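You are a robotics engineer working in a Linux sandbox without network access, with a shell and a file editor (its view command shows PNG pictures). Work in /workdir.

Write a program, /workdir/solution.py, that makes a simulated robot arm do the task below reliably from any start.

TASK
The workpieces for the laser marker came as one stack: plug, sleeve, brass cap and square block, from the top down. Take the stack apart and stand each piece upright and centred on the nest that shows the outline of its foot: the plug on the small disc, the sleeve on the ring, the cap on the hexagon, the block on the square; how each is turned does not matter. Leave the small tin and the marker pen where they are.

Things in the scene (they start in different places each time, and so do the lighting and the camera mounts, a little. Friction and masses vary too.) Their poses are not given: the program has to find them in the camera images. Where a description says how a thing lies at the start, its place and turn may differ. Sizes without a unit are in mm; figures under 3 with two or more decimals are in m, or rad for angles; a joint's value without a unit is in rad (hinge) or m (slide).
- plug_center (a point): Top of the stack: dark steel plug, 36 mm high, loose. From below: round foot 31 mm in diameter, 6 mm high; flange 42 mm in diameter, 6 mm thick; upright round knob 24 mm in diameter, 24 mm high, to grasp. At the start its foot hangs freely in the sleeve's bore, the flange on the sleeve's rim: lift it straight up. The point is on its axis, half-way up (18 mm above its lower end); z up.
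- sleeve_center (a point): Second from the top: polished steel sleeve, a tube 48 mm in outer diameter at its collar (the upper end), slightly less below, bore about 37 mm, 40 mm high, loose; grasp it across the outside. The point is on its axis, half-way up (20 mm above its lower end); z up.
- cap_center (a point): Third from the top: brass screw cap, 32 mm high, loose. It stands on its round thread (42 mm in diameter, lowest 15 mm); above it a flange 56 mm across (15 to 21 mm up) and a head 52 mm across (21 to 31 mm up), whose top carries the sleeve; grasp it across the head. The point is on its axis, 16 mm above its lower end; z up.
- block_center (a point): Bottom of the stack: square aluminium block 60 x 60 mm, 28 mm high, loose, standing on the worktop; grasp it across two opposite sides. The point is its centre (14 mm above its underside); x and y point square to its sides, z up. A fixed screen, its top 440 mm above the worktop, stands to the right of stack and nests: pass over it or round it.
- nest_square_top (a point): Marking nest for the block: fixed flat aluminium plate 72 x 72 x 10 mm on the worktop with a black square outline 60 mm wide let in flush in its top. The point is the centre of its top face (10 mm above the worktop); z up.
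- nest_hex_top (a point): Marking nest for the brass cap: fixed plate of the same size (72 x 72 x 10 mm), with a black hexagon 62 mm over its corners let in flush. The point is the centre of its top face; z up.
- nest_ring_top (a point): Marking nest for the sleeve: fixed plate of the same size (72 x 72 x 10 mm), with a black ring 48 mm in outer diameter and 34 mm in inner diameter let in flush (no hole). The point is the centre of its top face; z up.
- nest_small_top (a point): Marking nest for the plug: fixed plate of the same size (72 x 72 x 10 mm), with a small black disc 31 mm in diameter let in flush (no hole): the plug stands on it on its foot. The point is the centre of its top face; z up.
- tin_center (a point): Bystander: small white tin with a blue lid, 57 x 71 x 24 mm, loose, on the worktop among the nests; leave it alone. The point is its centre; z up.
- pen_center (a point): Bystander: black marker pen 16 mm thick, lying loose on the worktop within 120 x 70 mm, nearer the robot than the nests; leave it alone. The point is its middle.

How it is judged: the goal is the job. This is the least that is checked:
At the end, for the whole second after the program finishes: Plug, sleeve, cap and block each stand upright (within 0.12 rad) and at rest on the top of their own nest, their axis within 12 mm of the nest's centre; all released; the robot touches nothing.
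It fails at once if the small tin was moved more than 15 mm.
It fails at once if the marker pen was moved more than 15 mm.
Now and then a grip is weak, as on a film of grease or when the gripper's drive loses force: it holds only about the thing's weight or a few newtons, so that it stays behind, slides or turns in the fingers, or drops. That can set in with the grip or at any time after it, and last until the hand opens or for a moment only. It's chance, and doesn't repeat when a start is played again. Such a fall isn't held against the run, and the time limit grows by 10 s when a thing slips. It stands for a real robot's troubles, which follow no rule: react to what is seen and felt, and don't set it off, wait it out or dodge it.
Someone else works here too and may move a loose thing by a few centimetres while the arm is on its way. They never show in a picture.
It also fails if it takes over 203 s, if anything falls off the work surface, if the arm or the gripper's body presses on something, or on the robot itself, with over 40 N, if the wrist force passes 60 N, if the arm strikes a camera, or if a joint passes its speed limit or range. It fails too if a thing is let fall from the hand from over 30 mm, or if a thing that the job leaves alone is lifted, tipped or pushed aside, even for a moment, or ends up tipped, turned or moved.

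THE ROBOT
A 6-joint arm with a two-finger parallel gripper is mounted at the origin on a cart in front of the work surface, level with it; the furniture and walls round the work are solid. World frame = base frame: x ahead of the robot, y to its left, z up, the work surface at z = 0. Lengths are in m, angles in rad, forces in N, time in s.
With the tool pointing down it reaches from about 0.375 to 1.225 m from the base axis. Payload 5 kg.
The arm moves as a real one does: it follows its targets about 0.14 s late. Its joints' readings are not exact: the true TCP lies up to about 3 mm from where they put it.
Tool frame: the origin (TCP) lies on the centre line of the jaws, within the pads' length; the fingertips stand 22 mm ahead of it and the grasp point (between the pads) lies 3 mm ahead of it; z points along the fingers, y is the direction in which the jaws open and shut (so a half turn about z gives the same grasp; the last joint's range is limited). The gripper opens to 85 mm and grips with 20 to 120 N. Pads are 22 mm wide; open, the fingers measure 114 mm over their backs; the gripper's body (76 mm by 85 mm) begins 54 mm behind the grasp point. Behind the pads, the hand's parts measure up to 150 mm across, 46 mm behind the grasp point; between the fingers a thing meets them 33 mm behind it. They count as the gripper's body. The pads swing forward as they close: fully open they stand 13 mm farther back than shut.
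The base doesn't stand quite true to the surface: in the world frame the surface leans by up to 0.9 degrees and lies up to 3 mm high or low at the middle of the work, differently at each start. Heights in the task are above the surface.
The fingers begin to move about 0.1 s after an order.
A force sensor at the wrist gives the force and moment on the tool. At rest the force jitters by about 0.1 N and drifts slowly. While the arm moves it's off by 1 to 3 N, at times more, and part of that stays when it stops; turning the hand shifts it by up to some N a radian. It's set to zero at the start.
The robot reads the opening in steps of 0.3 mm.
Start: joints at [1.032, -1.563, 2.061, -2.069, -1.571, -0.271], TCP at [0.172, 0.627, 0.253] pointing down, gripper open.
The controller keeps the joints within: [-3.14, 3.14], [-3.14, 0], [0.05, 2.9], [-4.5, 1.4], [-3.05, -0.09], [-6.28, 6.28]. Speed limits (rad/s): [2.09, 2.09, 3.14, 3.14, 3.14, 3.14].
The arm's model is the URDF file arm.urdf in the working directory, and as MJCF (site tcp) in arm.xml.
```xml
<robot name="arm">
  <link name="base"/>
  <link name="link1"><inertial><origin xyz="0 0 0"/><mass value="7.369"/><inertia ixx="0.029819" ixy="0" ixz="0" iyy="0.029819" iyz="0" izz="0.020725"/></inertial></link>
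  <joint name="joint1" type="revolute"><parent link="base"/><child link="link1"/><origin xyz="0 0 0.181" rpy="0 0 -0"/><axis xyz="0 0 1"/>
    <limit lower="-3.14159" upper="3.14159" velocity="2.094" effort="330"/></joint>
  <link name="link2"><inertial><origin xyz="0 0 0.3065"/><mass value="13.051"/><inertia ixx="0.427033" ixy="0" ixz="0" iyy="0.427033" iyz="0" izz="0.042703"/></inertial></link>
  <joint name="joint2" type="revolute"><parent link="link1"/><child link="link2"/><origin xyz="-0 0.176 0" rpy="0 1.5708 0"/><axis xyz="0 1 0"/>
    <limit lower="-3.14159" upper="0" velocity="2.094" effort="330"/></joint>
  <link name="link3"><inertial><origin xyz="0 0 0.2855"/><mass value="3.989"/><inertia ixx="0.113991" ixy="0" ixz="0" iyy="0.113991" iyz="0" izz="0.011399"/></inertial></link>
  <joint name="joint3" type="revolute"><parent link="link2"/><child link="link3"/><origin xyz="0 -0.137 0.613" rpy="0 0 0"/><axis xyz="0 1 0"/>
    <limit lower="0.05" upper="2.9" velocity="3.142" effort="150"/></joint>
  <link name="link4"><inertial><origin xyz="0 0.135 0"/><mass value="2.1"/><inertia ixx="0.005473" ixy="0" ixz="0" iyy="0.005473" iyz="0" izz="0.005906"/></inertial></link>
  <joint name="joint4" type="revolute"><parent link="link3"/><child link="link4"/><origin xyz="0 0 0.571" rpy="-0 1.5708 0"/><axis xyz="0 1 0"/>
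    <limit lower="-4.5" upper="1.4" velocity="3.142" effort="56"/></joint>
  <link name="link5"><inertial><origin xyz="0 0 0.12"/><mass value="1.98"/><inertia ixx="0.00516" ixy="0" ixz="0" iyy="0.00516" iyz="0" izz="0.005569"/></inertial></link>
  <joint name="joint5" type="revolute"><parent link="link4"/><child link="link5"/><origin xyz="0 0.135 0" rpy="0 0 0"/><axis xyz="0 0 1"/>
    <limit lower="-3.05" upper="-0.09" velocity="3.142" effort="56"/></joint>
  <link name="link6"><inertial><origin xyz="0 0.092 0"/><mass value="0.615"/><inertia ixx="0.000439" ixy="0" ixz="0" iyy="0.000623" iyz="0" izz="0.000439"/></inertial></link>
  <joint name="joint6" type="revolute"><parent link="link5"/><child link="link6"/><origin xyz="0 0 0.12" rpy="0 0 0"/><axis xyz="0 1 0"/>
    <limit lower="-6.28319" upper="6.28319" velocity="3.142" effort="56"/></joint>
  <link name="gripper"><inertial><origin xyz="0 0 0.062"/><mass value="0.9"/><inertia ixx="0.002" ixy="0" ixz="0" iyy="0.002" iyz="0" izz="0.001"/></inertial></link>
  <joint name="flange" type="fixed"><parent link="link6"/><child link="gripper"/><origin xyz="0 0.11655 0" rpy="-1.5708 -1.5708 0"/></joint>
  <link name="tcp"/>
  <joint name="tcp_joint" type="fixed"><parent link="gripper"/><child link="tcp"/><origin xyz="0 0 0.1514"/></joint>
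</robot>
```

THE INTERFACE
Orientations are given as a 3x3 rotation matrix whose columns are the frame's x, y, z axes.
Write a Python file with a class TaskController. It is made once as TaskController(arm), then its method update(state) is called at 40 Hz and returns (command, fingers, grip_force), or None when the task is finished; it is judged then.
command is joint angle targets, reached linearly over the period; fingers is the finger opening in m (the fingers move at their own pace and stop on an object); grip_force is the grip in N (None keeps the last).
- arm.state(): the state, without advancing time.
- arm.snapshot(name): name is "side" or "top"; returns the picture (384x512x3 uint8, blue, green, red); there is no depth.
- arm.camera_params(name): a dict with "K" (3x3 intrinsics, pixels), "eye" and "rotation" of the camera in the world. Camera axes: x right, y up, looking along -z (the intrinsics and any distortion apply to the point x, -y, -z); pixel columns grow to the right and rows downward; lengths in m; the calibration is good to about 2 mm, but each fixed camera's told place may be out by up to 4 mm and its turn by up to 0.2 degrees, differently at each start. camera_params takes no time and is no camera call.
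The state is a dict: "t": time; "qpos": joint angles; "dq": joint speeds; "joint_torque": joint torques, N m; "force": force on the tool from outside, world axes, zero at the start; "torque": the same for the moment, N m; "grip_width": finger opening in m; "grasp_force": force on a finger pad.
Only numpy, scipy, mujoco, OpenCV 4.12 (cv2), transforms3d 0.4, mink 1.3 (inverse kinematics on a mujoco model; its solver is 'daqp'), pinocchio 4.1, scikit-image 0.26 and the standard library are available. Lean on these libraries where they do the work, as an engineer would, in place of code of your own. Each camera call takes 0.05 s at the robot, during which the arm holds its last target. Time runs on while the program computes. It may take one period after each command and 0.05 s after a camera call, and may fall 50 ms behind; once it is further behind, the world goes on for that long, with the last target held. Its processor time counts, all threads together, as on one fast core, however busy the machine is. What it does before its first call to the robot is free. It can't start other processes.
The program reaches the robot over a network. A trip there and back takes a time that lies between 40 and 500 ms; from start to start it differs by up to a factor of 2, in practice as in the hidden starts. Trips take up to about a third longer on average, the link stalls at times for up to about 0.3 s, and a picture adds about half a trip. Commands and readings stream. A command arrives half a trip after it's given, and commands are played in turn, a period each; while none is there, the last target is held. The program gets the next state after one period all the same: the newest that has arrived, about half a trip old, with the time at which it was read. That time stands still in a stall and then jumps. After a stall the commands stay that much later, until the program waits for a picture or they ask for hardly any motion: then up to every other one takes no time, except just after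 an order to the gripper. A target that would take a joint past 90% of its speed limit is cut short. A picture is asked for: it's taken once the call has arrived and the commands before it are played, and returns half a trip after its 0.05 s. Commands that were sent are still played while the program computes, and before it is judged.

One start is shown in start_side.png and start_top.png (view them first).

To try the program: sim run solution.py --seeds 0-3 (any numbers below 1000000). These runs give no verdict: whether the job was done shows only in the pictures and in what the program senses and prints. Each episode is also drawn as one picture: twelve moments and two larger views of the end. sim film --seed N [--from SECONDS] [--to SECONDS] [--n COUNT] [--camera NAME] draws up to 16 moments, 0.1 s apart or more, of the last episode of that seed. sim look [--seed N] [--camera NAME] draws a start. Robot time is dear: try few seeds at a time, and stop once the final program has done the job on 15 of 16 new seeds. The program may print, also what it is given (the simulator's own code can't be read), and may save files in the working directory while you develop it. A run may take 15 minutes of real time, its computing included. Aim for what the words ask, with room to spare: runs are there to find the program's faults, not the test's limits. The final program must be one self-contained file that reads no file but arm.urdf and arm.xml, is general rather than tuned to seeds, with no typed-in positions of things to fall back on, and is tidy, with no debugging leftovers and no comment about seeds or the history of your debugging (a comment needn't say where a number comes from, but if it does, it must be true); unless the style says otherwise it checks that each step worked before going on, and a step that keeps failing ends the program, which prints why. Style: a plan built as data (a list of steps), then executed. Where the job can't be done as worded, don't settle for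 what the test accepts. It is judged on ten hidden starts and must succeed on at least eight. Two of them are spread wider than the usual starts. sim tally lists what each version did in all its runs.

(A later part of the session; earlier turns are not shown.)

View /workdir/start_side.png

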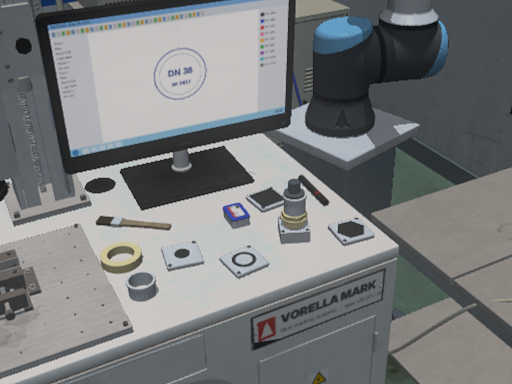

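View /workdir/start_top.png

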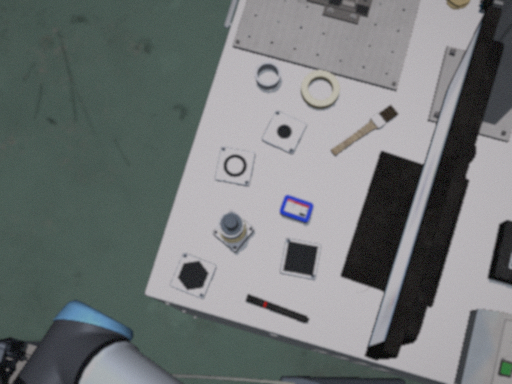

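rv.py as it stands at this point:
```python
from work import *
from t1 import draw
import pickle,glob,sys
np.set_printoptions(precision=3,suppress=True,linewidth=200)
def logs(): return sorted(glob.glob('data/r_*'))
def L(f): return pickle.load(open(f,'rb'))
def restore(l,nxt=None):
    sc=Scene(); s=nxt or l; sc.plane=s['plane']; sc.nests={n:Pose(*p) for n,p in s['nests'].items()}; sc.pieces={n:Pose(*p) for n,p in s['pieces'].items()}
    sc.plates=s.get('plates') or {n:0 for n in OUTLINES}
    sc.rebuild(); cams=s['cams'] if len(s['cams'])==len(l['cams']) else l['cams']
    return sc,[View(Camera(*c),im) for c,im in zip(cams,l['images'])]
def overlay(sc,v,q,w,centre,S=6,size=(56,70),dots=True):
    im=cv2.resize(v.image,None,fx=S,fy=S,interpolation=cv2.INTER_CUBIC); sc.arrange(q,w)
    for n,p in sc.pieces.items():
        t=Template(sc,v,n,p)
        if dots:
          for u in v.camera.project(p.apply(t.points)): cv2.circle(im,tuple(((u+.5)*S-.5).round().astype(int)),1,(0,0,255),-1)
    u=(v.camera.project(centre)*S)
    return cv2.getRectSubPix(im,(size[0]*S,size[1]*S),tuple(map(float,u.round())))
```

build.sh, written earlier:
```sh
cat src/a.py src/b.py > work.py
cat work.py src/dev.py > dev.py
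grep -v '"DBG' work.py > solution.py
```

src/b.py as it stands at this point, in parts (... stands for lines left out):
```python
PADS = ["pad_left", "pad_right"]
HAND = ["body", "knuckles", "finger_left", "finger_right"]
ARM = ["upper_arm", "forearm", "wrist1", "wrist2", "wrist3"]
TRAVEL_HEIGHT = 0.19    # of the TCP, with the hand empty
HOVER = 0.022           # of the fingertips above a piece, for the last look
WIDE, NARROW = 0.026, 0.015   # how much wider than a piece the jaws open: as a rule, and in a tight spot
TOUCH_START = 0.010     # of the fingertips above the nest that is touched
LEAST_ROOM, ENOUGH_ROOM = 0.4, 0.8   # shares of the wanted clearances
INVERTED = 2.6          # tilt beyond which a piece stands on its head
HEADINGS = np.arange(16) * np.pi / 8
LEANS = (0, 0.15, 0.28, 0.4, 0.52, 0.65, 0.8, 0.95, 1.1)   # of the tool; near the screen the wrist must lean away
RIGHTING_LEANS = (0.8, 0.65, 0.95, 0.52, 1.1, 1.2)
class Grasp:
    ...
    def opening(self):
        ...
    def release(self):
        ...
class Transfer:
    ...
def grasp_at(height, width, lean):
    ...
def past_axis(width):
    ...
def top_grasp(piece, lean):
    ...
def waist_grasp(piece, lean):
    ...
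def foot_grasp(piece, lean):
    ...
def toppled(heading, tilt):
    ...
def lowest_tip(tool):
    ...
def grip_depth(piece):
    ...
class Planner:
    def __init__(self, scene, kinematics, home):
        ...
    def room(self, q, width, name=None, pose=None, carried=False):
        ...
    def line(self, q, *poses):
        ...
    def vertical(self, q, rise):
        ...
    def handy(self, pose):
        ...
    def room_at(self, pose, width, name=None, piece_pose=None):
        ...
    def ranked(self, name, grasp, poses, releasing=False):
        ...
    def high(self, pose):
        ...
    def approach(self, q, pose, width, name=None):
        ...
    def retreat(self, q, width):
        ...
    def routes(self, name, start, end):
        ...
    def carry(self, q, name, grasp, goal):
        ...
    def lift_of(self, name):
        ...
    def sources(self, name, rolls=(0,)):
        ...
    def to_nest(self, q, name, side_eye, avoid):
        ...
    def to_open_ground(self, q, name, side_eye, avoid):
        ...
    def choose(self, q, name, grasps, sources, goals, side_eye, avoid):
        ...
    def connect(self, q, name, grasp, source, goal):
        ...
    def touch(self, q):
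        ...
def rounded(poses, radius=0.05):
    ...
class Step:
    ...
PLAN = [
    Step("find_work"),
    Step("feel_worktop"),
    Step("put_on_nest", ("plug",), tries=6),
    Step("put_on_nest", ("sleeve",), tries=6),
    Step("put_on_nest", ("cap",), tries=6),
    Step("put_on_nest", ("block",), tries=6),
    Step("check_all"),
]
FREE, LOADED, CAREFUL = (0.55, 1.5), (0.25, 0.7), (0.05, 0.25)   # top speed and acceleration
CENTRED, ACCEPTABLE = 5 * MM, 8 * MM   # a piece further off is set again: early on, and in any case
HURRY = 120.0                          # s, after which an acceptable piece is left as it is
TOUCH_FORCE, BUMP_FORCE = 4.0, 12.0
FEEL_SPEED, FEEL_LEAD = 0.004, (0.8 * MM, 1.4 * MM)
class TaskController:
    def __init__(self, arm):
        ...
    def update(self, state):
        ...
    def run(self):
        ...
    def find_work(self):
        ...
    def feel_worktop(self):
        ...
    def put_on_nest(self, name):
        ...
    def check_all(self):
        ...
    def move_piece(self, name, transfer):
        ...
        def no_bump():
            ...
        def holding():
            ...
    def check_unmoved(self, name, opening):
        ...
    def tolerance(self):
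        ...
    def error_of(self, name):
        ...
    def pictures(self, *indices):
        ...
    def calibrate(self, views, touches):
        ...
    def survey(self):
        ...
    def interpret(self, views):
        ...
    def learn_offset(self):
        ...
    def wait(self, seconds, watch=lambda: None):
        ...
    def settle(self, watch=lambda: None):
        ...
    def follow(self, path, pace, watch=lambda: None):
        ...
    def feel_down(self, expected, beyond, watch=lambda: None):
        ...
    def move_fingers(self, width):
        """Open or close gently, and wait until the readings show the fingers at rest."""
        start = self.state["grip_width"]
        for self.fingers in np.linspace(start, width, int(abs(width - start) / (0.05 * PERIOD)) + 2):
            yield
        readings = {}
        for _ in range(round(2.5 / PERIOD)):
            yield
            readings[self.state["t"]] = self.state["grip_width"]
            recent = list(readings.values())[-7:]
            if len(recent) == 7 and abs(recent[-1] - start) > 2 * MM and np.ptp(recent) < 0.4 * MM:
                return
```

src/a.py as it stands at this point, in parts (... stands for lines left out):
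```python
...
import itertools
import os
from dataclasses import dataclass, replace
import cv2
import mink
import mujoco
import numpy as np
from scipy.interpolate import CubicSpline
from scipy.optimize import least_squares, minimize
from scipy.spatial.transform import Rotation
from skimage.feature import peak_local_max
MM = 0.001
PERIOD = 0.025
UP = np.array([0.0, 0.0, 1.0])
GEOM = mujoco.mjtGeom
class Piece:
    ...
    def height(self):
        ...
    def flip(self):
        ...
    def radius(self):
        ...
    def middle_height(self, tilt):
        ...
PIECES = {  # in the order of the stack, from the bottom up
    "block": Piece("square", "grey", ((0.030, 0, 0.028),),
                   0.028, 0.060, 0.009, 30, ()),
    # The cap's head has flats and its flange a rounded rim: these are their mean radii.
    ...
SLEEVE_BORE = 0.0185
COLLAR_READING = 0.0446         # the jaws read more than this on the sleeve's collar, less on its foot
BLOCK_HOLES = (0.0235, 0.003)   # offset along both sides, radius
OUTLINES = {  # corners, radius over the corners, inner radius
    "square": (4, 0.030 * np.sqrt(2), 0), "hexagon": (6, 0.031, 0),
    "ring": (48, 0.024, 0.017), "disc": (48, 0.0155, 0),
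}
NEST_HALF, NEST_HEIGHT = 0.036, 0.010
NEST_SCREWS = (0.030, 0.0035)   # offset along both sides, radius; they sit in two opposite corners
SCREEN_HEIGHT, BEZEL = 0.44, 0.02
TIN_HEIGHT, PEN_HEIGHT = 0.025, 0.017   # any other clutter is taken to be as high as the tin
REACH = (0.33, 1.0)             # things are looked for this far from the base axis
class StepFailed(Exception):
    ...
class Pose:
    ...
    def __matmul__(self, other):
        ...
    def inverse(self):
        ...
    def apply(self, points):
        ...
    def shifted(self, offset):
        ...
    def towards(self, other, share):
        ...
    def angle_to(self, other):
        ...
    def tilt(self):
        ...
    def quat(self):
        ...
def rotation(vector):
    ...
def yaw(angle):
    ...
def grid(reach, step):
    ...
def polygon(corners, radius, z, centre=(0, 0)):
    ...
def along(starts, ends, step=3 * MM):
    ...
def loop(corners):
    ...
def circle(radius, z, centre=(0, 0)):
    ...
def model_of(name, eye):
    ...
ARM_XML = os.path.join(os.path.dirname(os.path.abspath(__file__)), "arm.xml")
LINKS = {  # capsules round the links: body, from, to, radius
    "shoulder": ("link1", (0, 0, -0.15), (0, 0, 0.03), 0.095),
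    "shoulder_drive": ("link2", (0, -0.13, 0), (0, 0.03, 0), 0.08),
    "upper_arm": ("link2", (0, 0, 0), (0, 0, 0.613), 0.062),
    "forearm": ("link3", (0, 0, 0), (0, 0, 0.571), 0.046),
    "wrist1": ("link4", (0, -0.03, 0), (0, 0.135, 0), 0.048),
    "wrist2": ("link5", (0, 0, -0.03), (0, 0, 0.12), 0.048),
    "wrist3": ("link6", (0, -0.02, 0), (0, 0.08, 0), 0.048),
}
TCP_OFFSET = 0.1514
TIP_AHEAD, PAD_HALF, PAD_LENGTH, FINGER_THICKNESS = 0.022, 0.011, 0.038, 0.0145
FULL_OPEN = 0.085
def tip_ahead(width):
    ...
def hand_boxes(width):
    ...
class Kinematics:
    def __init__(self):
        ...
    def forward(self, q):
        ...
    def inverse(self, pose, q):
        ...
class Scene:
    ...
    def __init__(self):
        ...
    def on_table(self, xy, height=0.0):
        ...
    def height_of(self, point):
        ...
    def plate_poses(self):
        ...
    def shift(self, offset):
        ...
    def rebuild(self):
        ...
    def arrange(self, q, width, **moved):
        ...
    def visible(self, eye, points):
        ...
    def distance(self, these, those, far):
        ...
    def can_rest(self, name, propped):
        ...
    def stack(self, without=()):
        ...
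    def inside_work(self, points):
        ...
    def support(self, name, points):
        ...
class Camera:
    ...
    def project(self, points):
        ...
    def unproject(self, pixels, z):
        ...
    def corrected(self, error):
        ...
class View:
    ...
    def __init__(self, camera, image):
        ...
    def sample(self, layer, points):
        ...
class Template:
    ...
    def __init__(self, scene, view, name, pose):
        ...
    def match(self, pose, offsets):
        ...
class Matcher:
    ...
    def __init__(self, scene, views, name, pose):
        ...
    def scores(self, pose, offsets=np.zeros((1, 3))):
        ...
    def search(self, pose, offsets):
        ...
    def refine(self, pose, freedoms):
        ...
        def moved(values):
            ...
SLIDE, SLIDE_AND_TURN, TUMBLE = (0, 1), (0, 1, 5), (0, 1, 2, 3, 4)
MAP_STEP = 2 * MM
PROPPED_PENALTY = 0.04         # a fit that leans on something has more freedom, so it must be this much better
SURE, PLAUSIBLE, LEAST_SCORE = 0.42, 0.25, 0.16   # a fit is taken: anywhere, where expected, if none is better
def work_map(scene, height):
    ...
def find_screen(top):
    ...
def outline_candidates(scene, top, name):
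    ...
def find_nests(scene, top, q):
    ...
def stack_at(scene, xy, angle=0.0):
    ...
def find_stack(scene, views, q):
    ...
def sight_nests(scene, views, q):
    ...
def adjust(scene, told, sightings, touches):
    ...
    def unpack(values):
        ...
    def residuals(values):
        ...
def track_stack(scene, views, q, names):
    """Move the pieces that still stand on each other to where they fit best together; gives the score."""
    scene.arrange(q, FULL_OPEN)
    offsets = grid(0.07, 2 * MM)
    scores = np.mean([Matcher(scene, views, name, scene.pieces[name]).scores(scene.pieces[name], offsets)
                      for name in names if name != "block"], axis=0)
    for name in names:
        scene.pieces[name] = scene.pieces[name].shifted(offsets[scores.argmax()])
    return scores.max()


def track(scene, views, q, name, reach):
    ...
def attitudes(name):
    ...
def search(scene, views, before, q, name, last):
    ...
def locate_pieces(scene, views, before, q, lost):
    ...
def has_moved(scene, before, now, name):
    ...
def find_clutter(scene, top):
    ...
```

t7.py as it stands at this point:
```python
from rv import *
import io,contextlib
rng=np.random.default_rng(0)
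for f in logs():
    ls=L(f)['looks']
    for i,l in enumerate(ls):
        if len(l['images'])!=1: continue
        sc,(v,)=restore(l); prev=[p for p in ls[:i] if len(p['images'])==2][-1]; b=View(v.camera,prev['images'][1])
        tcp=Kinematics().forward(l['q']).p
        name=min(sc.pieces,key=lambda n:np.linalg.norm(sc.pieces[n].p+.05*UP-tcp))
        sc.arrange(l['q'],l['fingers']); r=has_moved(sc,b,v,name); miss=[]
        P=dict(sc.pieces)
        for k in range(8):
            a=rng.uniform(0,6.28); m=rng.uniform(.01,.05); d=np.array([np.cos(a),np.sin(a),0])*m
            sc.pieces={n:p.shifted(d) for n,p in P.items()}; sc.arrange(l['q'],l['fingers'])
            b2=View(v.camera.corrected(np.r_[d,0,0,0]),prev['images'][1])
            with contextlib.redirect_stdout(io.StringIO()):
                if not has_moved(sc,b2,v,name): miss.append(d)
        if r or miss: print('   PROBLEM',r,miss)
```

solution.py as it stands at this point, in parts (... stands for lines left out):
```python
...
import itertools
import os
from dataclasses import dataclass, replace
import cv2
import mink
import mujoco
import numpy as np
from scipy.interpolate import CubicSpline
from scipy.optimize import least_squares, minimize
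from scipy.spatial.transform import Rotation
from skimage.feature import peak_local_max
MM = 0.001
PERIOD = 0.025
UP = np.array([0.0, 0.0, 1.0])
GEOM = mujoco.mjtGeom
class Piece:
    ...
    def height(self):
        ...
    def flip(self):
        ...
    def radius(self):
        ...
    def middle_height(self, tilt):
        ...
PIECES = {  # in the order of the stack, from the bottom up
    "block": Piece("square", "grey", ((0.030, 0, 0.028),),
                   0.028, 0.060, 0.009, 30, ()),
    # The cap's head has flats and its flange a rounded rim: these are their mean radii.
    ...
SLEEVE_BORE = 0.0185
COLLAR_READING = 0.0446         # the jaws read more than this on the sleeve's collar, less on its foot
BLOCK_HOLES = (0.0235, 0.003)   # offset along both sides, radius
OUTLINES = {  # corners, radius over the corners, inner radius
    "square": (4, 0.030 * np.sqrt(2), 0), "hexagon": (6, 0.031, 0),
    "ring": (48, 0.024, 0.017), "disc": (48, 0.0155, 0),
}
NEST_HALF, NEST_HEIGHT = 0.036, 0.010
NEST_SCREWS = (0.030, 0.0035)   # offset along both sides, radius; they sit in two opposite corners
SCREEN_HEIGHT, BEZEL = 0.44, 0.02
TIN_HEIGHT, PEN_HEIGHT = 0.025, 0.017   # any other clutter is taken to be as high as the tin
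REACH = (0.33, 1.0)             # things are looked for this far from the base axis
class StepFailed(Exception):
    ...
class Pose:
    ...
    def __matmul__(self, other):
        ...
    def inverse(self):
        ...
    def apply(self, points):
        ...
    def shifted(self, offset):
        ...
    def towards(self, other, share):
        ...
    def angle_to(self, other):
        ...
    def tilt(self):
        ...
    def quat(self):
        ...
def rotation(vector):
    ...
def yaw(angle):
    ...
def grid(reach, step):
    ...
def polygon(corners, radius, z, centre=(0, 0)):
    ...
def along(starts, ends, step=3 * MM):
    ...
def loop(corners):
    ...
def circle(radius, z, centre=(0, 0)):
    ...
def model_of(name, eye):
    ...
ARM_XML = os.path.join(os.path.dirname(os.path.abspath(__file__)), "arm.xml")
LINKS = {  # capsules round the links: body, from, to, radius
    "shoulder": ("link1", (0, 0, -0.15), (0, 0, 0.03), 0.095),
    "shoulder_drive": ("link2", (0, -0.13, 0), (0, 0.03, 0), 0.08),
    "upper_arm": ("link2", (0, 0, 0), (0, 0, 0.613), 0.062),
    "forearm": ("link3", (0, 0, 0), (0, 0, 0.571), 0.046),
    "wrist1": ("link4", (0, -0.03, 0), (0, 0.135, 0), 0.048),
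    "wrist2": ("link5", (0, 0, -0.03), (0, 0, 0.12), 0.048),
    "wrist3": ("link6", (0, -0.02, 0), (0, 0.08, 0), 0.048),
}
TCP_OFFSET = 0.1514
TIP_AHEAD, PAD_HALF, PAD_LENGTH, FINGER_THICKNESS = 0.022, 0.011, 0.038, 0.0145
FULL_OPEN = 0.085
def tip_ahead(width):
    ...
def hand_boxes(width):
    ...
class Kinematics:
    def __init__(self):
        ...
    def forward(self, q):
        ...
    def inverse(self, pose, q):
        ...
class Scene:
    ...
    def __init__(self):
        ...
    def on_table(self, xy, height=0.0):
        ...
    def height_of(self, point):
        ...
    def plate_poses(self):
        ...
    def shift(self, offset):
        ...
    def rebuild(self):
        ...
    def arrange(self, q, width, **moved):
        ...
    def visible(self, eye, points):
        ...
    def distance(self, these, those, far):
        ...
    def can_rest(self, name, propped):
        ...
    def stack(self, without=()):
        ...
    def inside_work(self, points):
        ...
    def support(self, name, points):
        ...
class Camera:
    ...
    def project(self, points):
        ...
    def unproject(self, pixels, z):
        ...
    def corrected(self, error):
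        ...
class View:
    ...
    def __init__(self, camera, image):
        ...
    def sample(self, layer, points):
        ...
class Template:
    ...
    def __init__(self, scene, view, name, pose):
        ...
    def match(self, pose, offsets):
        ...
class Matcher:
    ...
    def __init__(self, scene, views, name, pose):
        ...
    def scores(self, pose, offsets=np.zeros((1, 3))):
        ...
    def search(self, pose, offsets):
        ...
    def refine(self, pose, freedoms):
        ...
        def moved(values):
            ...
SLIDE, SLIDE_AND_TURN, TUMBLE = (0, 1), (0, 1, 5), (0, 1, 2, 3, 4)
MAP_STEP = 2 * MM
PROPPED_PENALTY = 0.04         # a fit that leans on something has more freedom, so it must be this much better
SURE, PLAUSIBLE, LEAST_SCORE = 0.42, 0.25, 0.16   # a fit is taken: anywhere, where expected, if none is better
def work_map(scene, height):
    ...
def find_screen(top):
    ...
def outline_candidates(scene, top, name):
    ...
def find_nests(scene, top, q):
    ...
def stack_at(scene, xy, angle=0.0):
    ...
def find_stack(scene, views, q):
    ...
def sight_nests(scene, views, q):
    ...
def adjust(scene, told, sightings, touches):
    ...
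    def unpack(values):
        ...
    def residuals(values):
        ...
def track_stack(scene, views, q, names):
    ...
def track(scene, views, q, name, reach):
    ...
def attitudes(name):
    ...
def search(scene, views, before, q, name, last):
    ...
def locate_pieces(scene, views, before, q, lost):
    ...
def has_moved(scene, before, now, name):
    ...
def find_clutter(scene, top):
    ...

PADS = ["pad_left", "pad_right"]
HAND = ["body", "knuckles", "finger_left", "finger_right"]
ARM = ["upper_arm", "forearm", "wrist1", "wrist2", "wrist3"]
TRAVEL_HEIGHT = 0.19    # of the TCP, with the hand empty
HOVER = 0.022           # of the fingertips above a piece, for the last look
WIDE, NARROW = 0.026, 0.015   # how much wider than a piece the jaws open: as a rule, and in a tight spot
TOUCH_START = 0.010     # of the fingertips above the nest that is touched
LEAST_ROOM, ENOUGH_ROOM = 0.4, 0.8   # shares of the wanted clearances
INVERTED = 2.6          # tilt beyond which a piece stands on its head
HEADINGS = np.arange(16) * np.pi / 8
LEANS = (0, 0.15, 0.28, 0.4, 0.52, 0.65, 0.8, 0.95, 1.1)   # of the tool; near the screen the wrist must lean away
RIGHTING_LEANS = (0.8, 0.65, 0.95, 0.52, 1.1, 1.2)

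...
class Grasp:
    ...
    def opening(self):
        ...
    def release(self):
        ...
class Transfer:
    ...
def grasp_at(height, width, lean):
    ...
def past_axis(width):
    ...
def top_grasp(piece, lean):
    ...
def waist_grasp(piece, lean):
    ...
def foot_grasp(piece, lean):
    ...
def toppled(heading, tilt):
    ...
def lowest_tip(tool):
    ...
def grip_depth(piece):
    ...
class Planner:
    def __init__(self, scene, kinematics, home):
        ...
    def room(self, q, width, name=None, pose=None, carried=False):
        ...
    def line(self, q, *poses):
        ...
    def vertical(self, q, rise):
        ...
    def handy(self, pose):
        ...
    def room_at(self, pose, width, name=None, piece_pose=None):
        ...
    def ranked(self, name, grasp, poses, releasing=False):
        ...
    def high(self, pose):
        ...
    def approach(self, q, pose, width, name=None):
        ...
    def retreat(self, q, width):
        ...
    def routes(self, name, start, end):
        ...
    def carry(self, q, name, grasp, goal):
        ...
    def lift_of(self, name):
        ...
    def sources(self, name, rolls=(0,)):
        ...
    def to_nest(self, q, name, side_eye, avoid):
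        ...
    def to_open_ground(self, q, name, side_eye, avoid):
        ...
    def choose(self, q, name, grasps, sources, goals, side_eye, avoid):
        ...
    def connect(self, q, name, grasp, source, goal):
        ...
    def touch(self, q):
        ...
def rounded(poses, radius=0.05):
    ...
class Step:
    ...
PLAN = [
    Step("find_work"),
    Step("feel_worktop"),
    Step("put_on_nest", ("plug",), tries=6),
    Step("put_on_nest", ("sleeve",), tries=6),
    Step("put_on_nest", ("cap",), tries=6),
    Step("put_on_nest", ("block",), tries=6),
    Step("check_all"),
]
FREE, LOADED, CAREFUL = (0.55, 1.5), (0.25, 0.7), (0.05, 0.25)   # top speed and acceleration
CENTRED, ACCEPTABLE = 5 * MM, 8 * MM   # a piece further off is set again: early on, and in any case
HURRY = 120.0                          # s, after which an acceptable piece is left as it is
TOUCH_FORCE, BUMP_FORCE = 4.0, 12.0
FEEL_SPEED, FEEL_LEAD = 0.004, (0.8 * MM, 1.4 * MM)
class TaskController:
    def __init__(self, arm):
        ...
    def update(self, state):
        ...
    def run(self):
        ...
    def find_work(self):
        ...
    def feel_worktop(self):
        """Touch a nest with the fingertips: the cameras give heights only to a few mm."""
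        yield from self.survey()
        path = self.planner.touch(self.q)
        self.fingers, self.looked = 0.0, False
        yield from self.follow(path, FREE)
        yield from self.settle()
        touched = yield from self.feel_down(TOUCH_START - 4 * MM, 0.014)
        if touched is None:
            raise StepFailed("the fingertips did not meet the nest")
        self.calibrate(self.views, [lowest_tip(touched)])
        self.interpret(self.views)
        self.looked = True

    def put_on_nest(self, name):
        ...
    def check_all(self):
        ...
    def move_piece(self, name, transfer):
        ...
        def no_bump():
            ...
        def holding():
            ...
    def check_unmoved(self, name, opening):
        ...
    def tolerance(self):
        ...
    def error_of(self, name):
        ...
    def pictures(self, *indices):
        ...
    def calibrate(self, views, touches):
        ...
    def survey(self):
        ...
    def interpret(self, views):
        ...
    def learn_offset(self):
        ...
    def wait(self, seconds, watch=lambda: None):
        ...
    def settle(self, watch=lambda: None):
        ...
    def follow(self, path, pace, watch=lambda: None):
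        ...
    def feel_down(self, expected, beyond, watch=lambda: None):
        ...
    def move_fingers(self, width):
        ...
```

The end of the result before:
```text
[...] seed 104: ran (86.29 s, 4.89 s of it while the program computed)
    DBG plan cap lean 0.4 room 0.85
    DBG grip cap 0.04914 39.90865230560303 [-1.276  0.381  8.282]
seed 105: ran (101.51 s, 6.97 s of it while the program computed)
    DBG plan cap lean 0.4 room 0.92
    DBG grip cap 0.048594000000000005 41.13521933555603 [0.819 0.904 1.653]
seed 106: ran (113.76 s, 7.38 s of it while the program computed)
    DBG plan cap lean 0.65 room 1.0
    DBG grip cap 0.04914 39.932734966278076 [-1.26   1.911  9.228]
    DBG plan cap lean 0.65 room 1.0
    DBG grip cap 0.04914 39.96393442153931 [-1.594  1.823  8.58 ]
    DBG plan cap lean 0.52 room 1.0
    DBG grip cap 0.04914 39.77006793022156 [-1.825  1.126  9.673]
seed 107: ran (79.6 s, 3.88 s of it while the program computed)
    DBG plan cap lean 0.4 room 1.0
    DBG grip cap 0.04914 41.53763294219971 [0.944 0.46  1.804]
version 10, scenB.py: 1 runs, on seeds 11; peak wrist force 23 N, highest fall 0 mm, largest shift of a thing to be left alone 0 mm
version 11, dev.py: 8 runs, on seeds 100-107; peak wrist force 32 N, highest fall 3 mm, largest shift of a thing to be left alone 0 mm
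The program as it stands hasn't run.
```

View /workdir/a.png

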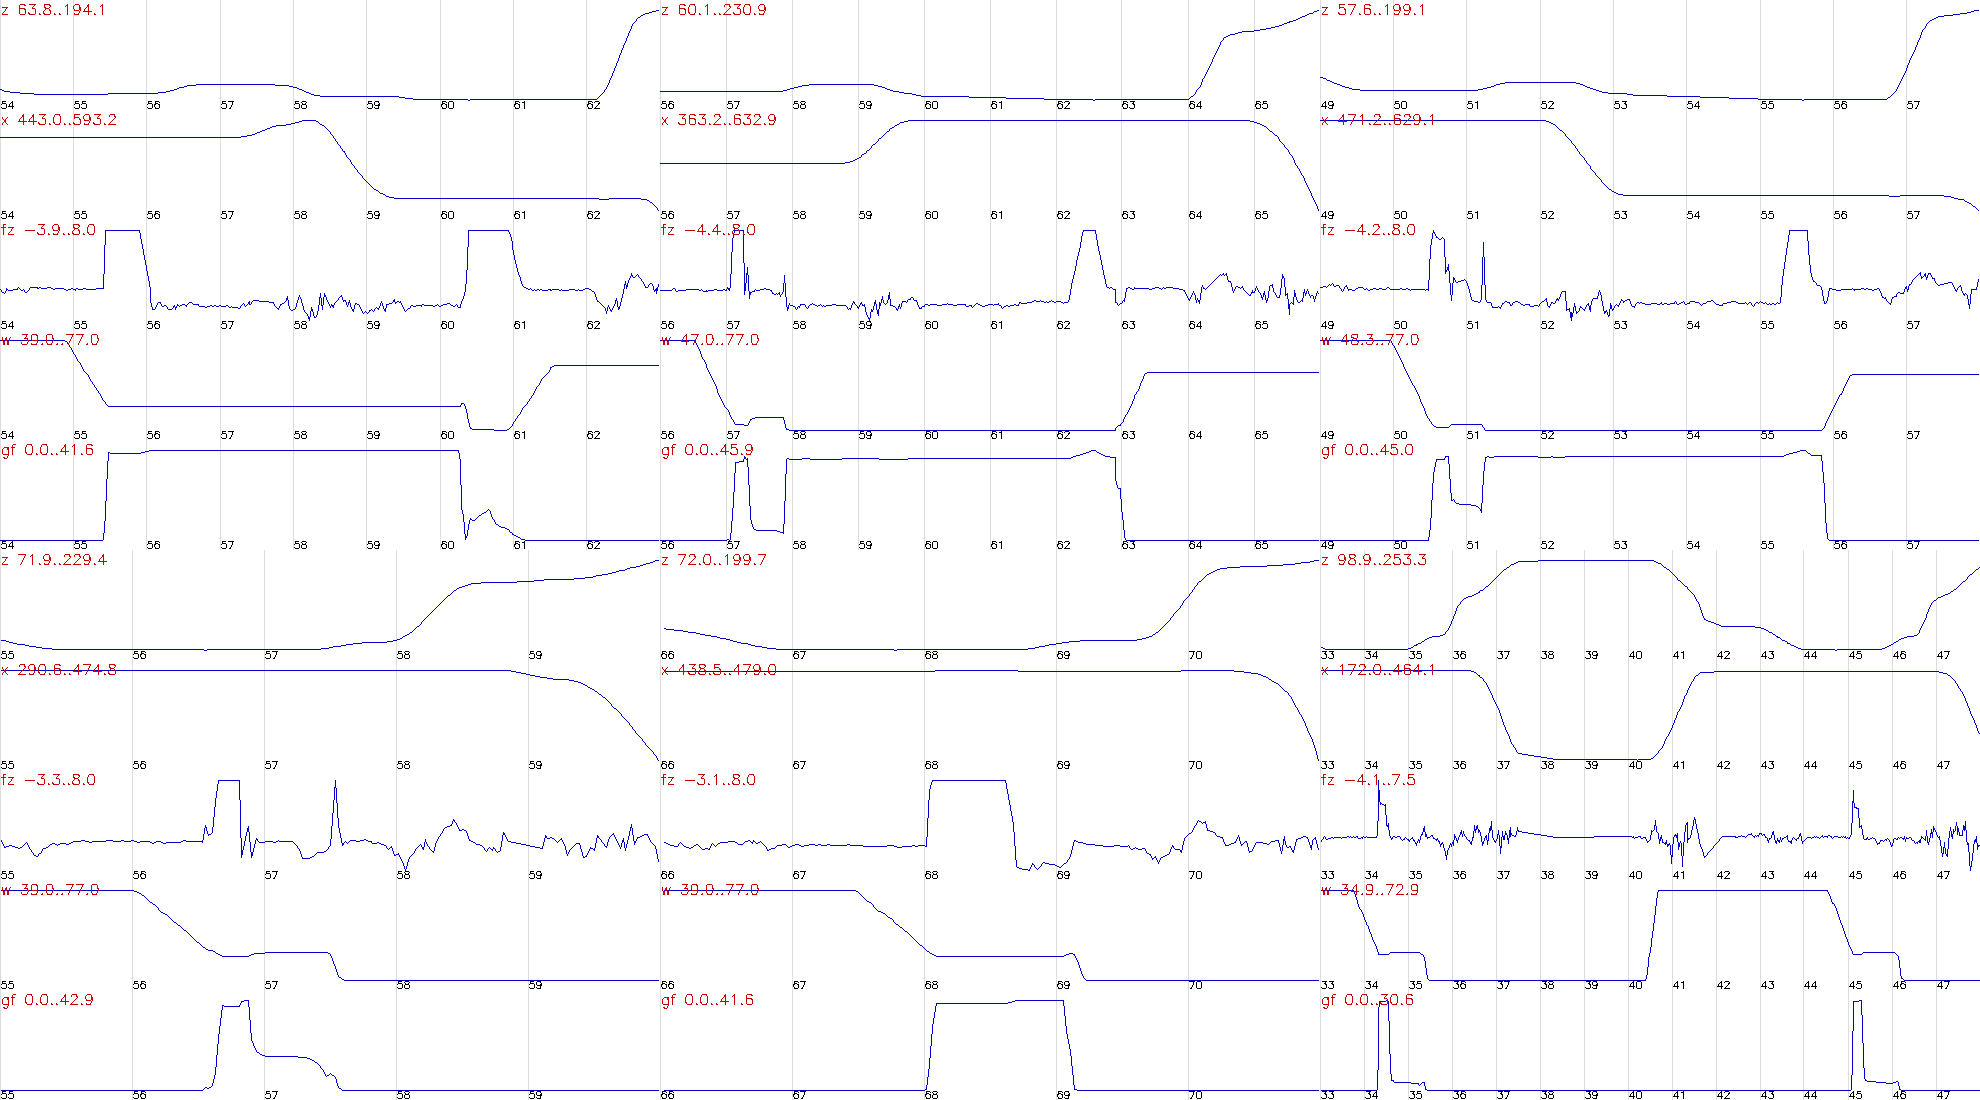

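```bash
cd /workdir; python - <<'E'
s=open('src/b.py').read()
s=s.replace('''            if len(recent) == 7 and abs(recent[-1] - start) > 2 * MM and np.ptp(recent) < 0.4 * MM:
''','''            arrived = abs(recent[-1] - width) < 1.5 * MM or (width < start and self.state["grasp_force"] > 0.5)
            if arrived and len(recent) == 7 and np.ptp(recent) < 0.4 * MM:
''').replace("tries=6","tries=8")
open('src/b.py','w').write(s)
s=open('src/a.py').read()
s=s.replace("offsets = grid(0.07, 2 * MM)","offsets = grid(0.09, 2 * MM)")
open('src/a.py','w').write(s)
s=open('t7.py').read()
s=s.replace("for f in logs():","for f in [f for f in logs() if f>'data/r_1799221']:").replace("rng.uniform(.01,.05)","rng.uniform(.015,.06)").replace("range(8)","range(5)")
s=s.replace("sc.pieces[n].p+.05*UP-tcp))","sc.pieces[n].p+.07*UP-tcp))")
open('t7.py','w').write(s)
E
sh build.sh; OMP_NUM_THREADS=1 python t7.py > o2; grep -c hover o2; grep -B1 PROB o2
python - <<'E'
from rv import *
for f in logs():
    ls=[l for l in L(f)['looks'] if len(l['images'])==2]
    if len(ls)<3: continue
    c=[]
    for l in (ls[0],ls[-1]):
        v=View(Camera(*l['cams'][0]),l['images'][0]); c.append(np.argwhere(v.warmth[:300,100:]<-.6).mean(0))
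    print(np.linalg.norm(c[0]-c[1]).round(1),end=' ')
E
(cat dev.py; cat <<'E'
del PLAN[3:]
_Dev = TaskController
class TaskController(_Dev):
    def feel_worktop(s):
        yield from super().feel_worktop()
        d = np.array([.025, .025, 0]); s.scene.pieces = {n: p.shifted(d) for n, p in s.scene.pieces.items()}
        s.views[1].camera = s.cameras[1].corrected(np.r_[d, 0, 0, 0])
E
) > scenC.py; sim run scenC.py --seeds 108
```

```text
61
0.1 0.2 0.5 0.1 0.1 2.0 0.2 1.4 4.3 0.2 2.9 0.7 0.4 0.3 0.0 0.1 0.1 0.1 0.0 1.3 0.0 seed 108: ran (33.52 s, 2.17 s of it while the program computed)
  peaks (forces smoothed over 0.04 s; joint_speed as a share of its limit): {'wrist_N': 35.44, 'joint_speed': 0.48}
  printed:
    log data/r_1799223637159841094.pkl
    DBG seen plug [437.7 298.9  91.3] 0.0 0.47
    DBG touch 0.005176326735733268
    DBG seen plug [439.  300.4  95.9] 0.0 0.46
    DBG plan plug lean 0.0 room 1.0
    DBG hover plug [0.52 0.02 0.44]
    9.4 s, put_on_nest plug: it seems to have been moved
    DBG seen plug [439.  300.4  95.9] 0.0 0.47
    DBG plan plug lean 0.0 room 1.0
    DBG hover plug [0.53 0.49 0.24]
    DBG grip plug 0.022659000000000002 29.48994292295538 [-0.152  0.213  1.671]
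    DBG lifted 0.022659000000000002 [ 0.243  0.244 -1.113]
    DBG landed 0.001423021741876196 0.022659000000000002
    DBG seen sleeve [439.5 298.   61.9] 0.0 0.6
    DBG seen plug [560.2 341.   14.6] 0.0 0.55
    DBG offset plug [ 2.1 -4. ] [-2.6  2.6  0. ] [0.707 0.707] [0.707 0.707]
    31.9 s: the plug is seen 4.5 mm from its nest's centre.
    Done after 31.9 s.
seed 108 drawn, picture: /workdir/pics/film_52_108.png
1 run
```

```bash
cd /workdir; sed -i 's/TOUCH_START = 0.010 /TOUCH_START = 0.014 /; s/self.feel_down(TOUCH_START - 4 \* MM, 0.014)/self.feel_down(TOUCH_START - 7 * MM, 0.019)/' src/b.py; sh build.sh; sed -n 1,420p solution.py
```

```bash
cd /workdir; sed -n 421,900p solution.py
```

```bash
cd /workdir; sed -n '901,$p' solution.py; awk 'length>120' solution.py | wc -l; python -m pyflakes solution.py
```

```text
"""Take the stack apart and stand each piece on the nest that shows its foot.

Both cameras are used to fit edge models of the nests and pieces.  A MuJoCo model of
the scene tells what each camera can see and which arm poses are free.  The job is the
list PLAN; each step checks its result and is tried again a few times if it fails.
Lengths are in m, angles in rad, forces in N.
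"""
import itertools
import os
from dataclasses import dataclass, replace

import cv2
import mink
import mujoco
import numpy as np
from scipy.interpolate import CubicSpline
from scipy.optimize import least_squares, minimize
from scipy.spatial.transform import Rotation
from skimage.feature import peak_local_max

MM = 0.001
PERIOD = 0.025
UP = np.array([0.0, 0.0, 1.0])
GEOM = mujoco.mjtGeom


# ---------------------------------------------------------------- the job

@dataclass(frozen=True)
class Piece:
    nest: str
    colour: str
    tiers: tuple         # (radius or half side, bottom, top), from the foot upwards
    seat: float          # height at which the next piece of the stack has its foot
    grip_width: float
    grip_floor: float    # the pads stay above this height
    grip_force: float
    lying: tuple         # tilts of its axis at which it can lie on its side

    @property
    def height(self):
        return self.tiers[-1][2]

    @property
    def flip(self):
        """Puts the top where the foot was."""
        return Pose(self.height * UP, np.diag([1.0, -1.0, -1.0]))

    @property
    def radius(self):
        return max(tier[0] for tier in self.tiers)

    def middle_height(self, tilt):
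        """How high its middle is when it touches the ground at this tilt."""
        return max(radius * np.sin(tilt) + (self.height / 2 - z) * np.cos(tilt)
                   for radius, *ends in self.tiers for z in ends)


PIECES = {  # in the order of the stack, from the bottom up
    "block": Piece("square", "grey", ((0.030, 0, 0.028),),
                   0.028, 0.060, 0.009, 30, ()),
    # The cap's head has flats and its flange a rounded rim: these are their mean radii.
    "cap": Piece("hexagon", "brass", ((0.021, 0, 0.015), (0.027, 0.015, 0.021), (0.0245, 0.021, 0.031)),
                 0.031, 0.051, 0.0225, 40, (1.3, 1.57)),
    "sleeve": Piece("ring", "grey", ((0.0225, 0, 0.036), (0.024, 0.036, 0.040)),
                    0.034, 0.047, 0.021, 30, (1.53,)),
    "plug": Piece("disc", "dark", ((0.0155, 0, 0.006), (0.021, 0.006, 0.012), (0.012, 0.012, 0.036)),
                  0.036, 0.024, 0.017, 30, (1.93,)),
}
SLEEVE_BORE = 0.0185
COLLAR_READING = 0.0446         # the jaws read more than this on the sleeve's collar, less on its foot
BLOCK_HOLES = (0.0235, 0.003)   # offset along both sides, radius
OUTLINES = {  # corners, radius over the corners, inner radius
    "square": (4, 0.030 * np.sqrt(2), 0), "hexagon": (6, 0.031, 0),
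    "ring": (48, 0.024, 0.017), "disc": (48, 0.0155, 0),
}
NEST_HALF, NEST_HEIGHT = 0.036, 0.010
NEST_SCREWS = (0.030, 0.0035)   # offset along both sides, radius; they sit in two opposite corners
SCREEN_HEIGHT, BEZEL = 0.44, 0.02
TIN_HEIGHT, PEN_HEIGHT = 0.025, 0.017   # any other clutter is taken to be as high as the tin
REACH = (0.33, 1.0)             # things are looked for this far from the base axis


class StepFailed(Exception):
    """A step did not have the result it should have."""


# ---------------------------------------------------------------- geometry

@dataclass(frozen=True)
class Pose:
    p: np.ndarray
    R: np.ndarray

    def __matmul__(self, other):
        return Pose(self.p + self.R @ other.p, self.R @ other.R)

    def inverse(self):
        return Pose(-self.R.T @ self.p, self.R.T)

    def apply(self, points):
        return np.asarray(points) @ self.R.T + self.p

    def shifted(self, offset):
        return Pose(self.p + offset, self.R)

    def towards(self, other, share):
        turn = Rotation.from_matrix(other.R @ self.R.T).as_rotvec()
        return Pose(self.p + share * (other.p - self.p), rotation(share * turn) @ self.R)

    def angle_to(self, other):
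        return float(np.arccos(np.clip((np.sum(self.R * other.R) - 1) / 2, -1, 1)))

    @property
    def tilt(self):
        return float(np.arccos(np.clip(self.R[2, 2], -1, 1)))

    @property
    def quat(self):
        return Rotation.from_matrix(self.R).as_quat(scalar_first=True)


def rotation(vector):
    return cv2.Rodrigues(np.asarray(vector, float))[0]


def yaw(angle):
    return rotation(angle * UP)


def grid(reach, step):
    """Horizontal offsets that fill a disc."""
    ticks = np.arange(-round(reach / step), round(reach / step) + 1) * step
    offsets = np.array([(x, y, 0) for x in ticks for y in ticks])
    return offsets[np.linalg.norm(offsets, axis=1) <= reach + 1e-9]


def polygon(corners, radius, z, centre=(0, 0)):
    angles = (np.arange(corners) + 0.5) * 2 * np.pi / corners
    return np.c_[centre[0] + radius * np.cos(angles), centre[1] + radius * np.sin(angles), np.full(corners, z)]


def along(starts, ends, step=3 * MM):
    """Points and tangents spread evenly over straight lines of the same length."""
    length = np.linalg.norm(ends[0] - starts[0])
    count = max(1, round(length / step))
    shares = (np.arange(count)[:, None, None] + 0.5) / count
    return ((starts + shares * (ends - starts)).reshape(-1, 3),
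            np.tile((ends - starts) / length, (count, 1)))


def loop(corners):
    return along(corners, np.roll(corners, -1, axis=0))


def circle(radius, z, centre=(0, 0)):
    return loop(polygon(max(8, round(2 * np.pi * radius / (3 * MM))), radius, z, centre))


def model_of(name, eye):
    """Edge points, their tangents and points of known colour, in the thing's own frame."""
    if name in OUTLINES:
        corners, radius, inner = OUTLINES[name]
        edges = [loop(polygon(corners, radius, 0))] + ([circle(inner, 0)] if inner else [])
        skin = polygon(24, (radius + inner) / 2, 0)
    elif name == "plate":
        skin = polygon(4, NEST_SCREWS[0] * np.sqrt(2), 0)[::2]
        edges = [loop(polygon(4, NEST_HALF * np.sqrt(2), 0))] + 3 * [circle(NEST_SCREWS[1], 0, s) for s in skin]
    elif name == "block":
        half, _, top = PIECES[name].tiers[0]
        low, high = (polygon(4, half * np.sqrt(2), z) for z in (0, top))
        holes = polygon(4, BLOCK_HOLES[0] * np.sqrt(2), top)
        edges = [loop(low), loop(high), along(low, high)] + [circle(BLOCK_HOLES[1], top, h) for h in holes]
        skin = np.vstack([polygon(16, 0.024, top), loop((low + high) / 2)[0][::4]])
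    else:
        piece = PIECES[name]
        edges, skin = [], []
        for radius, bottom, top in piece.tiers:
            spread = np.arccos(min(1, radius / max(np.hypot(*eye[:2]), 1e-6)))
            angles = np.arctan2(eye[1], eye[0]) + np.array([-spread, spread])
            flanks = np.c_[radius * np.cos(angles), radius * np.sin(angles), np.zeros(2)]
            edges += [circle(radius, bottom), circle(radius, top), along(flanks + bottom * UP, flanks + top * UP)]
            skin += [polygon(14, 0.95 * radius + 0.5 * MM, z) for z in (bottom + MM, top - MM)]
            if name != "sleeve":
                skin += [polygon(12, 0.75 * radius, z) for z in (bottom, top)]
        if name == "sleeve":
            edges += [circle(SLEEVE_BORE, z) for z in (0, piece.height)]
        skin = np.vstack(skin)
    return np.vstack([e[0] for e in edges]), np.vstack([e[1] for e in edges]), skin


# ---------------------------------------------------------------- the robot's shape

ARM_XML = os.path.join(os.path.dirname(os.path.abspath(__file__)), "arm.xml")
LINKS = {  # capsules round the links: body, from, to, radius
    "shoulder": ("link1", (0, 0, -0.15), (0, 0, 0.03), 0.095),
    "shoulder_drive": ("link2", (0, -0.13, 0), (0, 0.03, 0), 0.08),
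    "upper_arm": ("link2", (0, 0, 0), (0, 0, 0.613), 0.062),
    "forearm": ("link3", (0, 0, 0), (0, 0, 0.571), 0.046),
    "wrist1": ("link4", (0, -0.03, 0), (0, 0.135, 0), 0.048),
    "wrist2": ("link5", (0, 0, -0.03), (0, 0, 0.12), 0.048),
    "wrist3": ("link6", (0, -0.02, 0), (0, 0.08, 0), 0.048),
}
TCP_OFFSET = 0.1514
TIP_AHEAD, PAD_HALF, PAD_LENGTH, FINGER_THICKNESS = 0.022, 0.011, 0.038, 0.0145
FULL_OPEN = 0.085


def tip_ahead(width):
    """How far the fingertips stand ahead of the TCP: the pads swing on an arc."""
    arc = lambda w: np.sqrt(0.0575 ** 2 - (w / 2 - 0.0057) ** 2)
    return TIP_AHEAD + arc(width) - arc(0)


def hand_boxes(width):
    """Boxes round the hand in the tool frame: centre and half sizes."""
    tip = tip_ahead(width)
    boxes = {"body": ((0, 0, -0.101), (0.038, 0.0425, 0.050))}
    spread = min(0.075, 0.058 + width / 4)
    boxes["knuckles"] = ((0, 0, -0.056), (0.020, spread, 0.026))
    for side, sign in (("left", 1), ("right", -1)):
        boxes["pad_" + side] = ((0, sign * (width + FINGER_THICKNESS) / 2, tip - PAD_LENGTH / 2),
                                (PAD_HALF, FINGER_THICKNESS / 2, PAD_LENGTH / 2))
        boxes["finger_" + side] = ((0, sign * (width / 2 + 0.014), tip - 0.042), (0.014, 0.014, 0.012))
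    return boxes


class Kinematics:
    def __init__(self):
        self.model = mujoco.MjModel.from_xml_path(ARM_XML)
        self.config = mink.Configuration(self.model)
        self.task = mink.FrameTask("tcp", "site", position_cost=1.0, orientation_cost=0.3, lm_damping=0.05)

    def forward(self, q):
        self.config.update(q)
        site = self.config.data.site("tcp")
        return Pose(site.xpos.copy(), site.xmat.reshape(3, 3).copy())

    def inverse(self, pose, q):
        """Joint angles near q that give the pose, or None."""
        self.config.update(q)
        self.task.set_target(mink.SE3(np.r_[pose.quat, pose.p]))
        for _ in range(25):
            if np.linalg.norm(self.task.compute_error(self.config)) < 2e-5:
                q = self.config.q
                low, high = self.model.jnt_range.T
                return q if np.all((q > low + 0.08) & (q < high - 0.08)) else None
            step = mink.solve_ik(self.config, [self.task], 1.0, "daqp", damping=1e-9, limits=[])
            self.config.integrate_inplace(step / max(1, np.abs(step).max() / 0.6), 1.0)
        return None


# ---------------------------------------------------------------- the scene

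class Scene:
    """What is known of the work, with a MuJoCo model for sight lines and distances."""

    def __init__(self):
        self.plane = np.zeros(3)   # the worktop: z = a x + b y + c
        self.nests = {}            # pose of the outline in the top face
        self.plates = {}           # how each nest's plate is turned
        self.pieces = {}           # pose of the centre of the foot
        self.clutter = []          # (pose, half sizes) of the things to leave alone
        self.screen = None         # (pose, half sizes)
        self.rebuild()

    def on_table(self, xy, height=0.0):
        xy = np.asarray(xy)[..., :2]
        return np.concatenate([xy, (xy @ self.plane[:2] + self.plane[2] + height)[..., None]], axis=-1)

    def height_of(self, point):
        return point[2] - self.on_table(point)[2]

    def plate_poses(self):
        return [Pose(pose.p, yaw(self.plates[name])) for name, pose in self.nests.items()]

    def shift(self, offset):
        self.plane[2] -= self.plane[:2] @ offset[:2]
        self.nests = {name: pose.shifted(offset) for name, pose in self.nests.items()}
        self.pieces = {name: pose.shifted(offset) for name, pose in self.pieces.items()}
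        self.clutter = [(pose.shifted(offset), half) for pose, half in self.clutter]
        self.rebuild()

    def rebuild(self):
        spec = mujoco.MjSpec.from_file(ARM_XML)
        for name, (body, start, end, radius) in LINKS.items():
            spec.body(body).add_geom(name=name, type=GEOM.mjGEOM_CAPSULE, fromto=[*start, *end], size=[radius, 0, 0])
        for name, (centre, half) in hand_boxes(FULL_OPEN).items():
            spec.body("gripper").add_geom(name=name, type=GEOM.mjGEOM_BOX, pos=centre, size=half)
        for name, piece in PIECES.items():
            body = spec.worldbody.add_body(name=name, mocap=True)
            for radius, bottom, top in piece.tiers:
                half = (top - bottom) / 2
                shape = (dict(type=GEOM.mjGEOM_BOX, size=[radius, radius, half]) if name == "block"
                         else dict(type=GEOM.mjGEOM_CYLINDER, size=[radius, half, 0]))
                body.add_geom(pos=[0, 0, bottom + half], **shape)
        lean = rotation([self.plane[1], -self.plane[0], 0])
        fixed = {"table": [(Pose(self.on_table([0.9, 0], -0.05), lean), (0.7, 0.9, 0.05))],
                 "nests": [(pose.shifted(-NEST_HEIGHT / 2 * UP), (NEST_HALF, NEST_HALF, NEST_HEIGHT / 2))
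                           for pose in self.plate_poses()],
                 "clutter": self.clutter, "screen": [self.screen] if self.screen else []}
        for name, boxes in fixed.items():
            body = spec.worldbody.add_body(name=name)
            for pose, half in boxes:
                body.add_geom(type=GEOM.mjGEOM_BOX, pos=pose.p, quat=pose.quat, size=half, group=3)
        self.model = spec.compile()
        self.data = mujoco.MjData(self.model)
        self.geoms = {name: list(np.flatnonzero(self.model.geom_bodyid == self.model.body(name).id))
                      for name in [*PIECES, *fixed]}
        self.geoms.update({name: [self.model.geom(name).id] for name in [*LINKS, *hand_boxes(0)]})

    def arrange(self, q, width, **moved):
        """Pose the model; pieces that have no pose are put out of the way."""
        self.data.qpos[:] = q
        for name, (centre, half) in hand_boxes(width).items():
            geom = self.geoms[name][0]
            self.model.geom_pos[geom] = np.add(centre, TCP_OFFSET * UP)
            self.model.geom_size[geom] = half
        poses = {**self.pieces, **moved}
        for index, name in enumerate(PIECES):
            pose = poses.get(name) or Pose(-5 * UP, np.eye(3))
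            self.data.mocap_pos[index] = pose.p
            mujoco.mju_mat2Quat(self.data.mocap_quat[index], pose.R.ravel())
        mujoco.mj_kinematics(self.model, self.data)

    def visible(self, eye, points):
        """Which points neither the robot nor a piece hides from the eye."""
        groups, hit = np.array([1, 0, 0, 0, 0, 0], np.uint8), np.zeros(1, np.int32)
        rays = points - eye
        shares = np.array([mujoco.mj_ray(self.model, self.data, eye, ray, groups, 1, -1, hit) for ray in rays])
        return (shares < 0) | ((1 - shares) * np.linalg.norm(rays, axis=1) < 1.5 * MM)

    def distance(self, these, those, far):
        """The least distance between two groups of parts, up to far."""
        a, b = ([geom for name in names for geom in self.geoms[name]] for names in (these, those))
        centres, bounds = self.data.geom_xpos, self.model.geom_rbound
        gaps = np.linalg.norm(centres[a][:, None] - centres[b], axis=2) - bounds[a][:, None] - bounds[b]
        return min((mujoco.mj_geomDistance(self.model, self.data, a[i], b[j], far, None)
                    for i, j in np.argwhere(gaps < far)), default=far)

    def can_rest(self, name, propped):
        """Whether the arranged piece is clear of other things and, if propped, touches something raised."""
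        slack = 4 * MM
        gaps = {other: self.distance([name], [other], 2 * slack) for other in ["table", "nests", *PIECES] if other != name}
        if {name, "plug", "sleeve"} == {"plug", "sleeve"}:   # the sleeve is modelled without its bore
            other = "plug" if name == "sleeve" else "sleeve"
            gaps[other] = max(gaps[other], min(0, gaps[other] + 0.012))
        raised = min(self.distance([name], ["clutter"], 2 * slack), *(gap for other, gap in gaps.items() if other != "table"))
        return min(gaps.values()) > -slack and (not propped or raised < slack)

    def stack(self, without=()):
        """The pieces that stand on each other, from the block up."""
        names = []
        for name, pose in self.pieces.items():
            if name in without or pose.tilt > 0.1 or np.linalg.norm(pose.p[:2] - self.pieces["block"].p[:2]) > 0.025:
                break
            names.append(name)
        return names

    def inside_work(self, points):
        """How far the points lie inside the area spanned by the nests and the block."""
        corners = [pose.p[:2] for pose in [*self.nests.values(), self.pieces["block"]]]
        hull = cv2.convexHull(np.float32(corners))
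        return np.array([cv2.pointPolygonTest(hull, tuple(point[:2]), True) for point in points])

    def support(self, name, points):
        """Height of what a piece would stand on at each of the points."""
        heights = np.zeros(len(points))
        for nest in self.plate_poses():
            heights[np.abs(nest.inverse().apply(points)[:, :2]).max(axis=1) < NEST_HALF] = NEST_HEIGHT
        for other in itertools.takewhile(lambda n: n != name, PIECES):
            pose, piece = self.pieces.get(other), PIECES[other]
            if pose is not None and pose.tilt < 0.1:
                over = np.linalg.norm(points[:, :2] - pose.p[:2], axis=1) < piece.tiers[-1][0]
                heights[over] = np.maximum(heights[over], self.height_of(pose.p) + piece.seat)
        return heights


# ---------------------------------------------------------------- pictures

@dataclass(frozen=True)
class Camera:
    K: np.ndarray
    eye: np.ndarray
    R: np.ndarray

    def project(self, points):
        pixels = (points - self.eye) @ (self.R * [1, -1, -1] @ self.K.T)
        return pixels[..., :2] / pixels[..., 2:]

    def unproject(self, pixels, z):
        rays = np.c_[pixels, np.ones(len(pixels))] @ np.linalg.inv(self.R * [1, -1, -1] @ self.K.T)
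        return self.eye + rays * (z - self.eye[2]) / rays[:, 2:]

    def corrected(self, error):
        return Camera(self.K, self.eye + error[:3], rotation(error[3:]) @ self.R)


class View:
    """A picture with its maps of edge direction and colour."""

    def __init__(self, camera, image):
        self.camera = camera
        self.image = image
        smooth = cv2.GaussianBlur(image.astype(np.float32), (0, 0), 0.6)
        # The worktop is the large bright neutral area in the middle of either picture.
        middle = smooth[130:300, 160:360].reshape(-1, 3)
        brightness = middle.sum(axis=1)
        low, high = np.percentile(brightness, [55, 85])
        white = np.median(middle[(brightness >= low) & (brightness <= high)], axis=0)
        black = np.percentile(smooth[:300, 100:].mean(axis=2), 2)   # haze lifts it
        self.tone = np.maximum(0.13 + 0.87 * (smooth - black) / (white - black), 0.02).astype(np.float32)
        self.grey = self.tone.mean(axis=2)
        blue, _, red = np.moveaxis(self.tone, 2, 0)
        self.warmth = (red - blue) / (self.grey + 0.1)
        self.colours = {"brass": np.clip((self.warmth - 0.07) / 0.09, 0, 1),
                        "black": np.clip((0.75 - self.grey) / 0.5, 0, 1),
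                        "dark": np.clip((0.68 - self.grey) / 0.16, 0, 1) * np.clip((0.24 - self.warmth) / 0.12, 0, 1),
                        "grey": np.clip((self.grey - 0.2) / 0.1, 0, 1) * np.clip((0.3 - abs(self.warmth)) / 0.15, 0, 1)}
        # Edges as a field of doubled angles, evened out for contrast.
```

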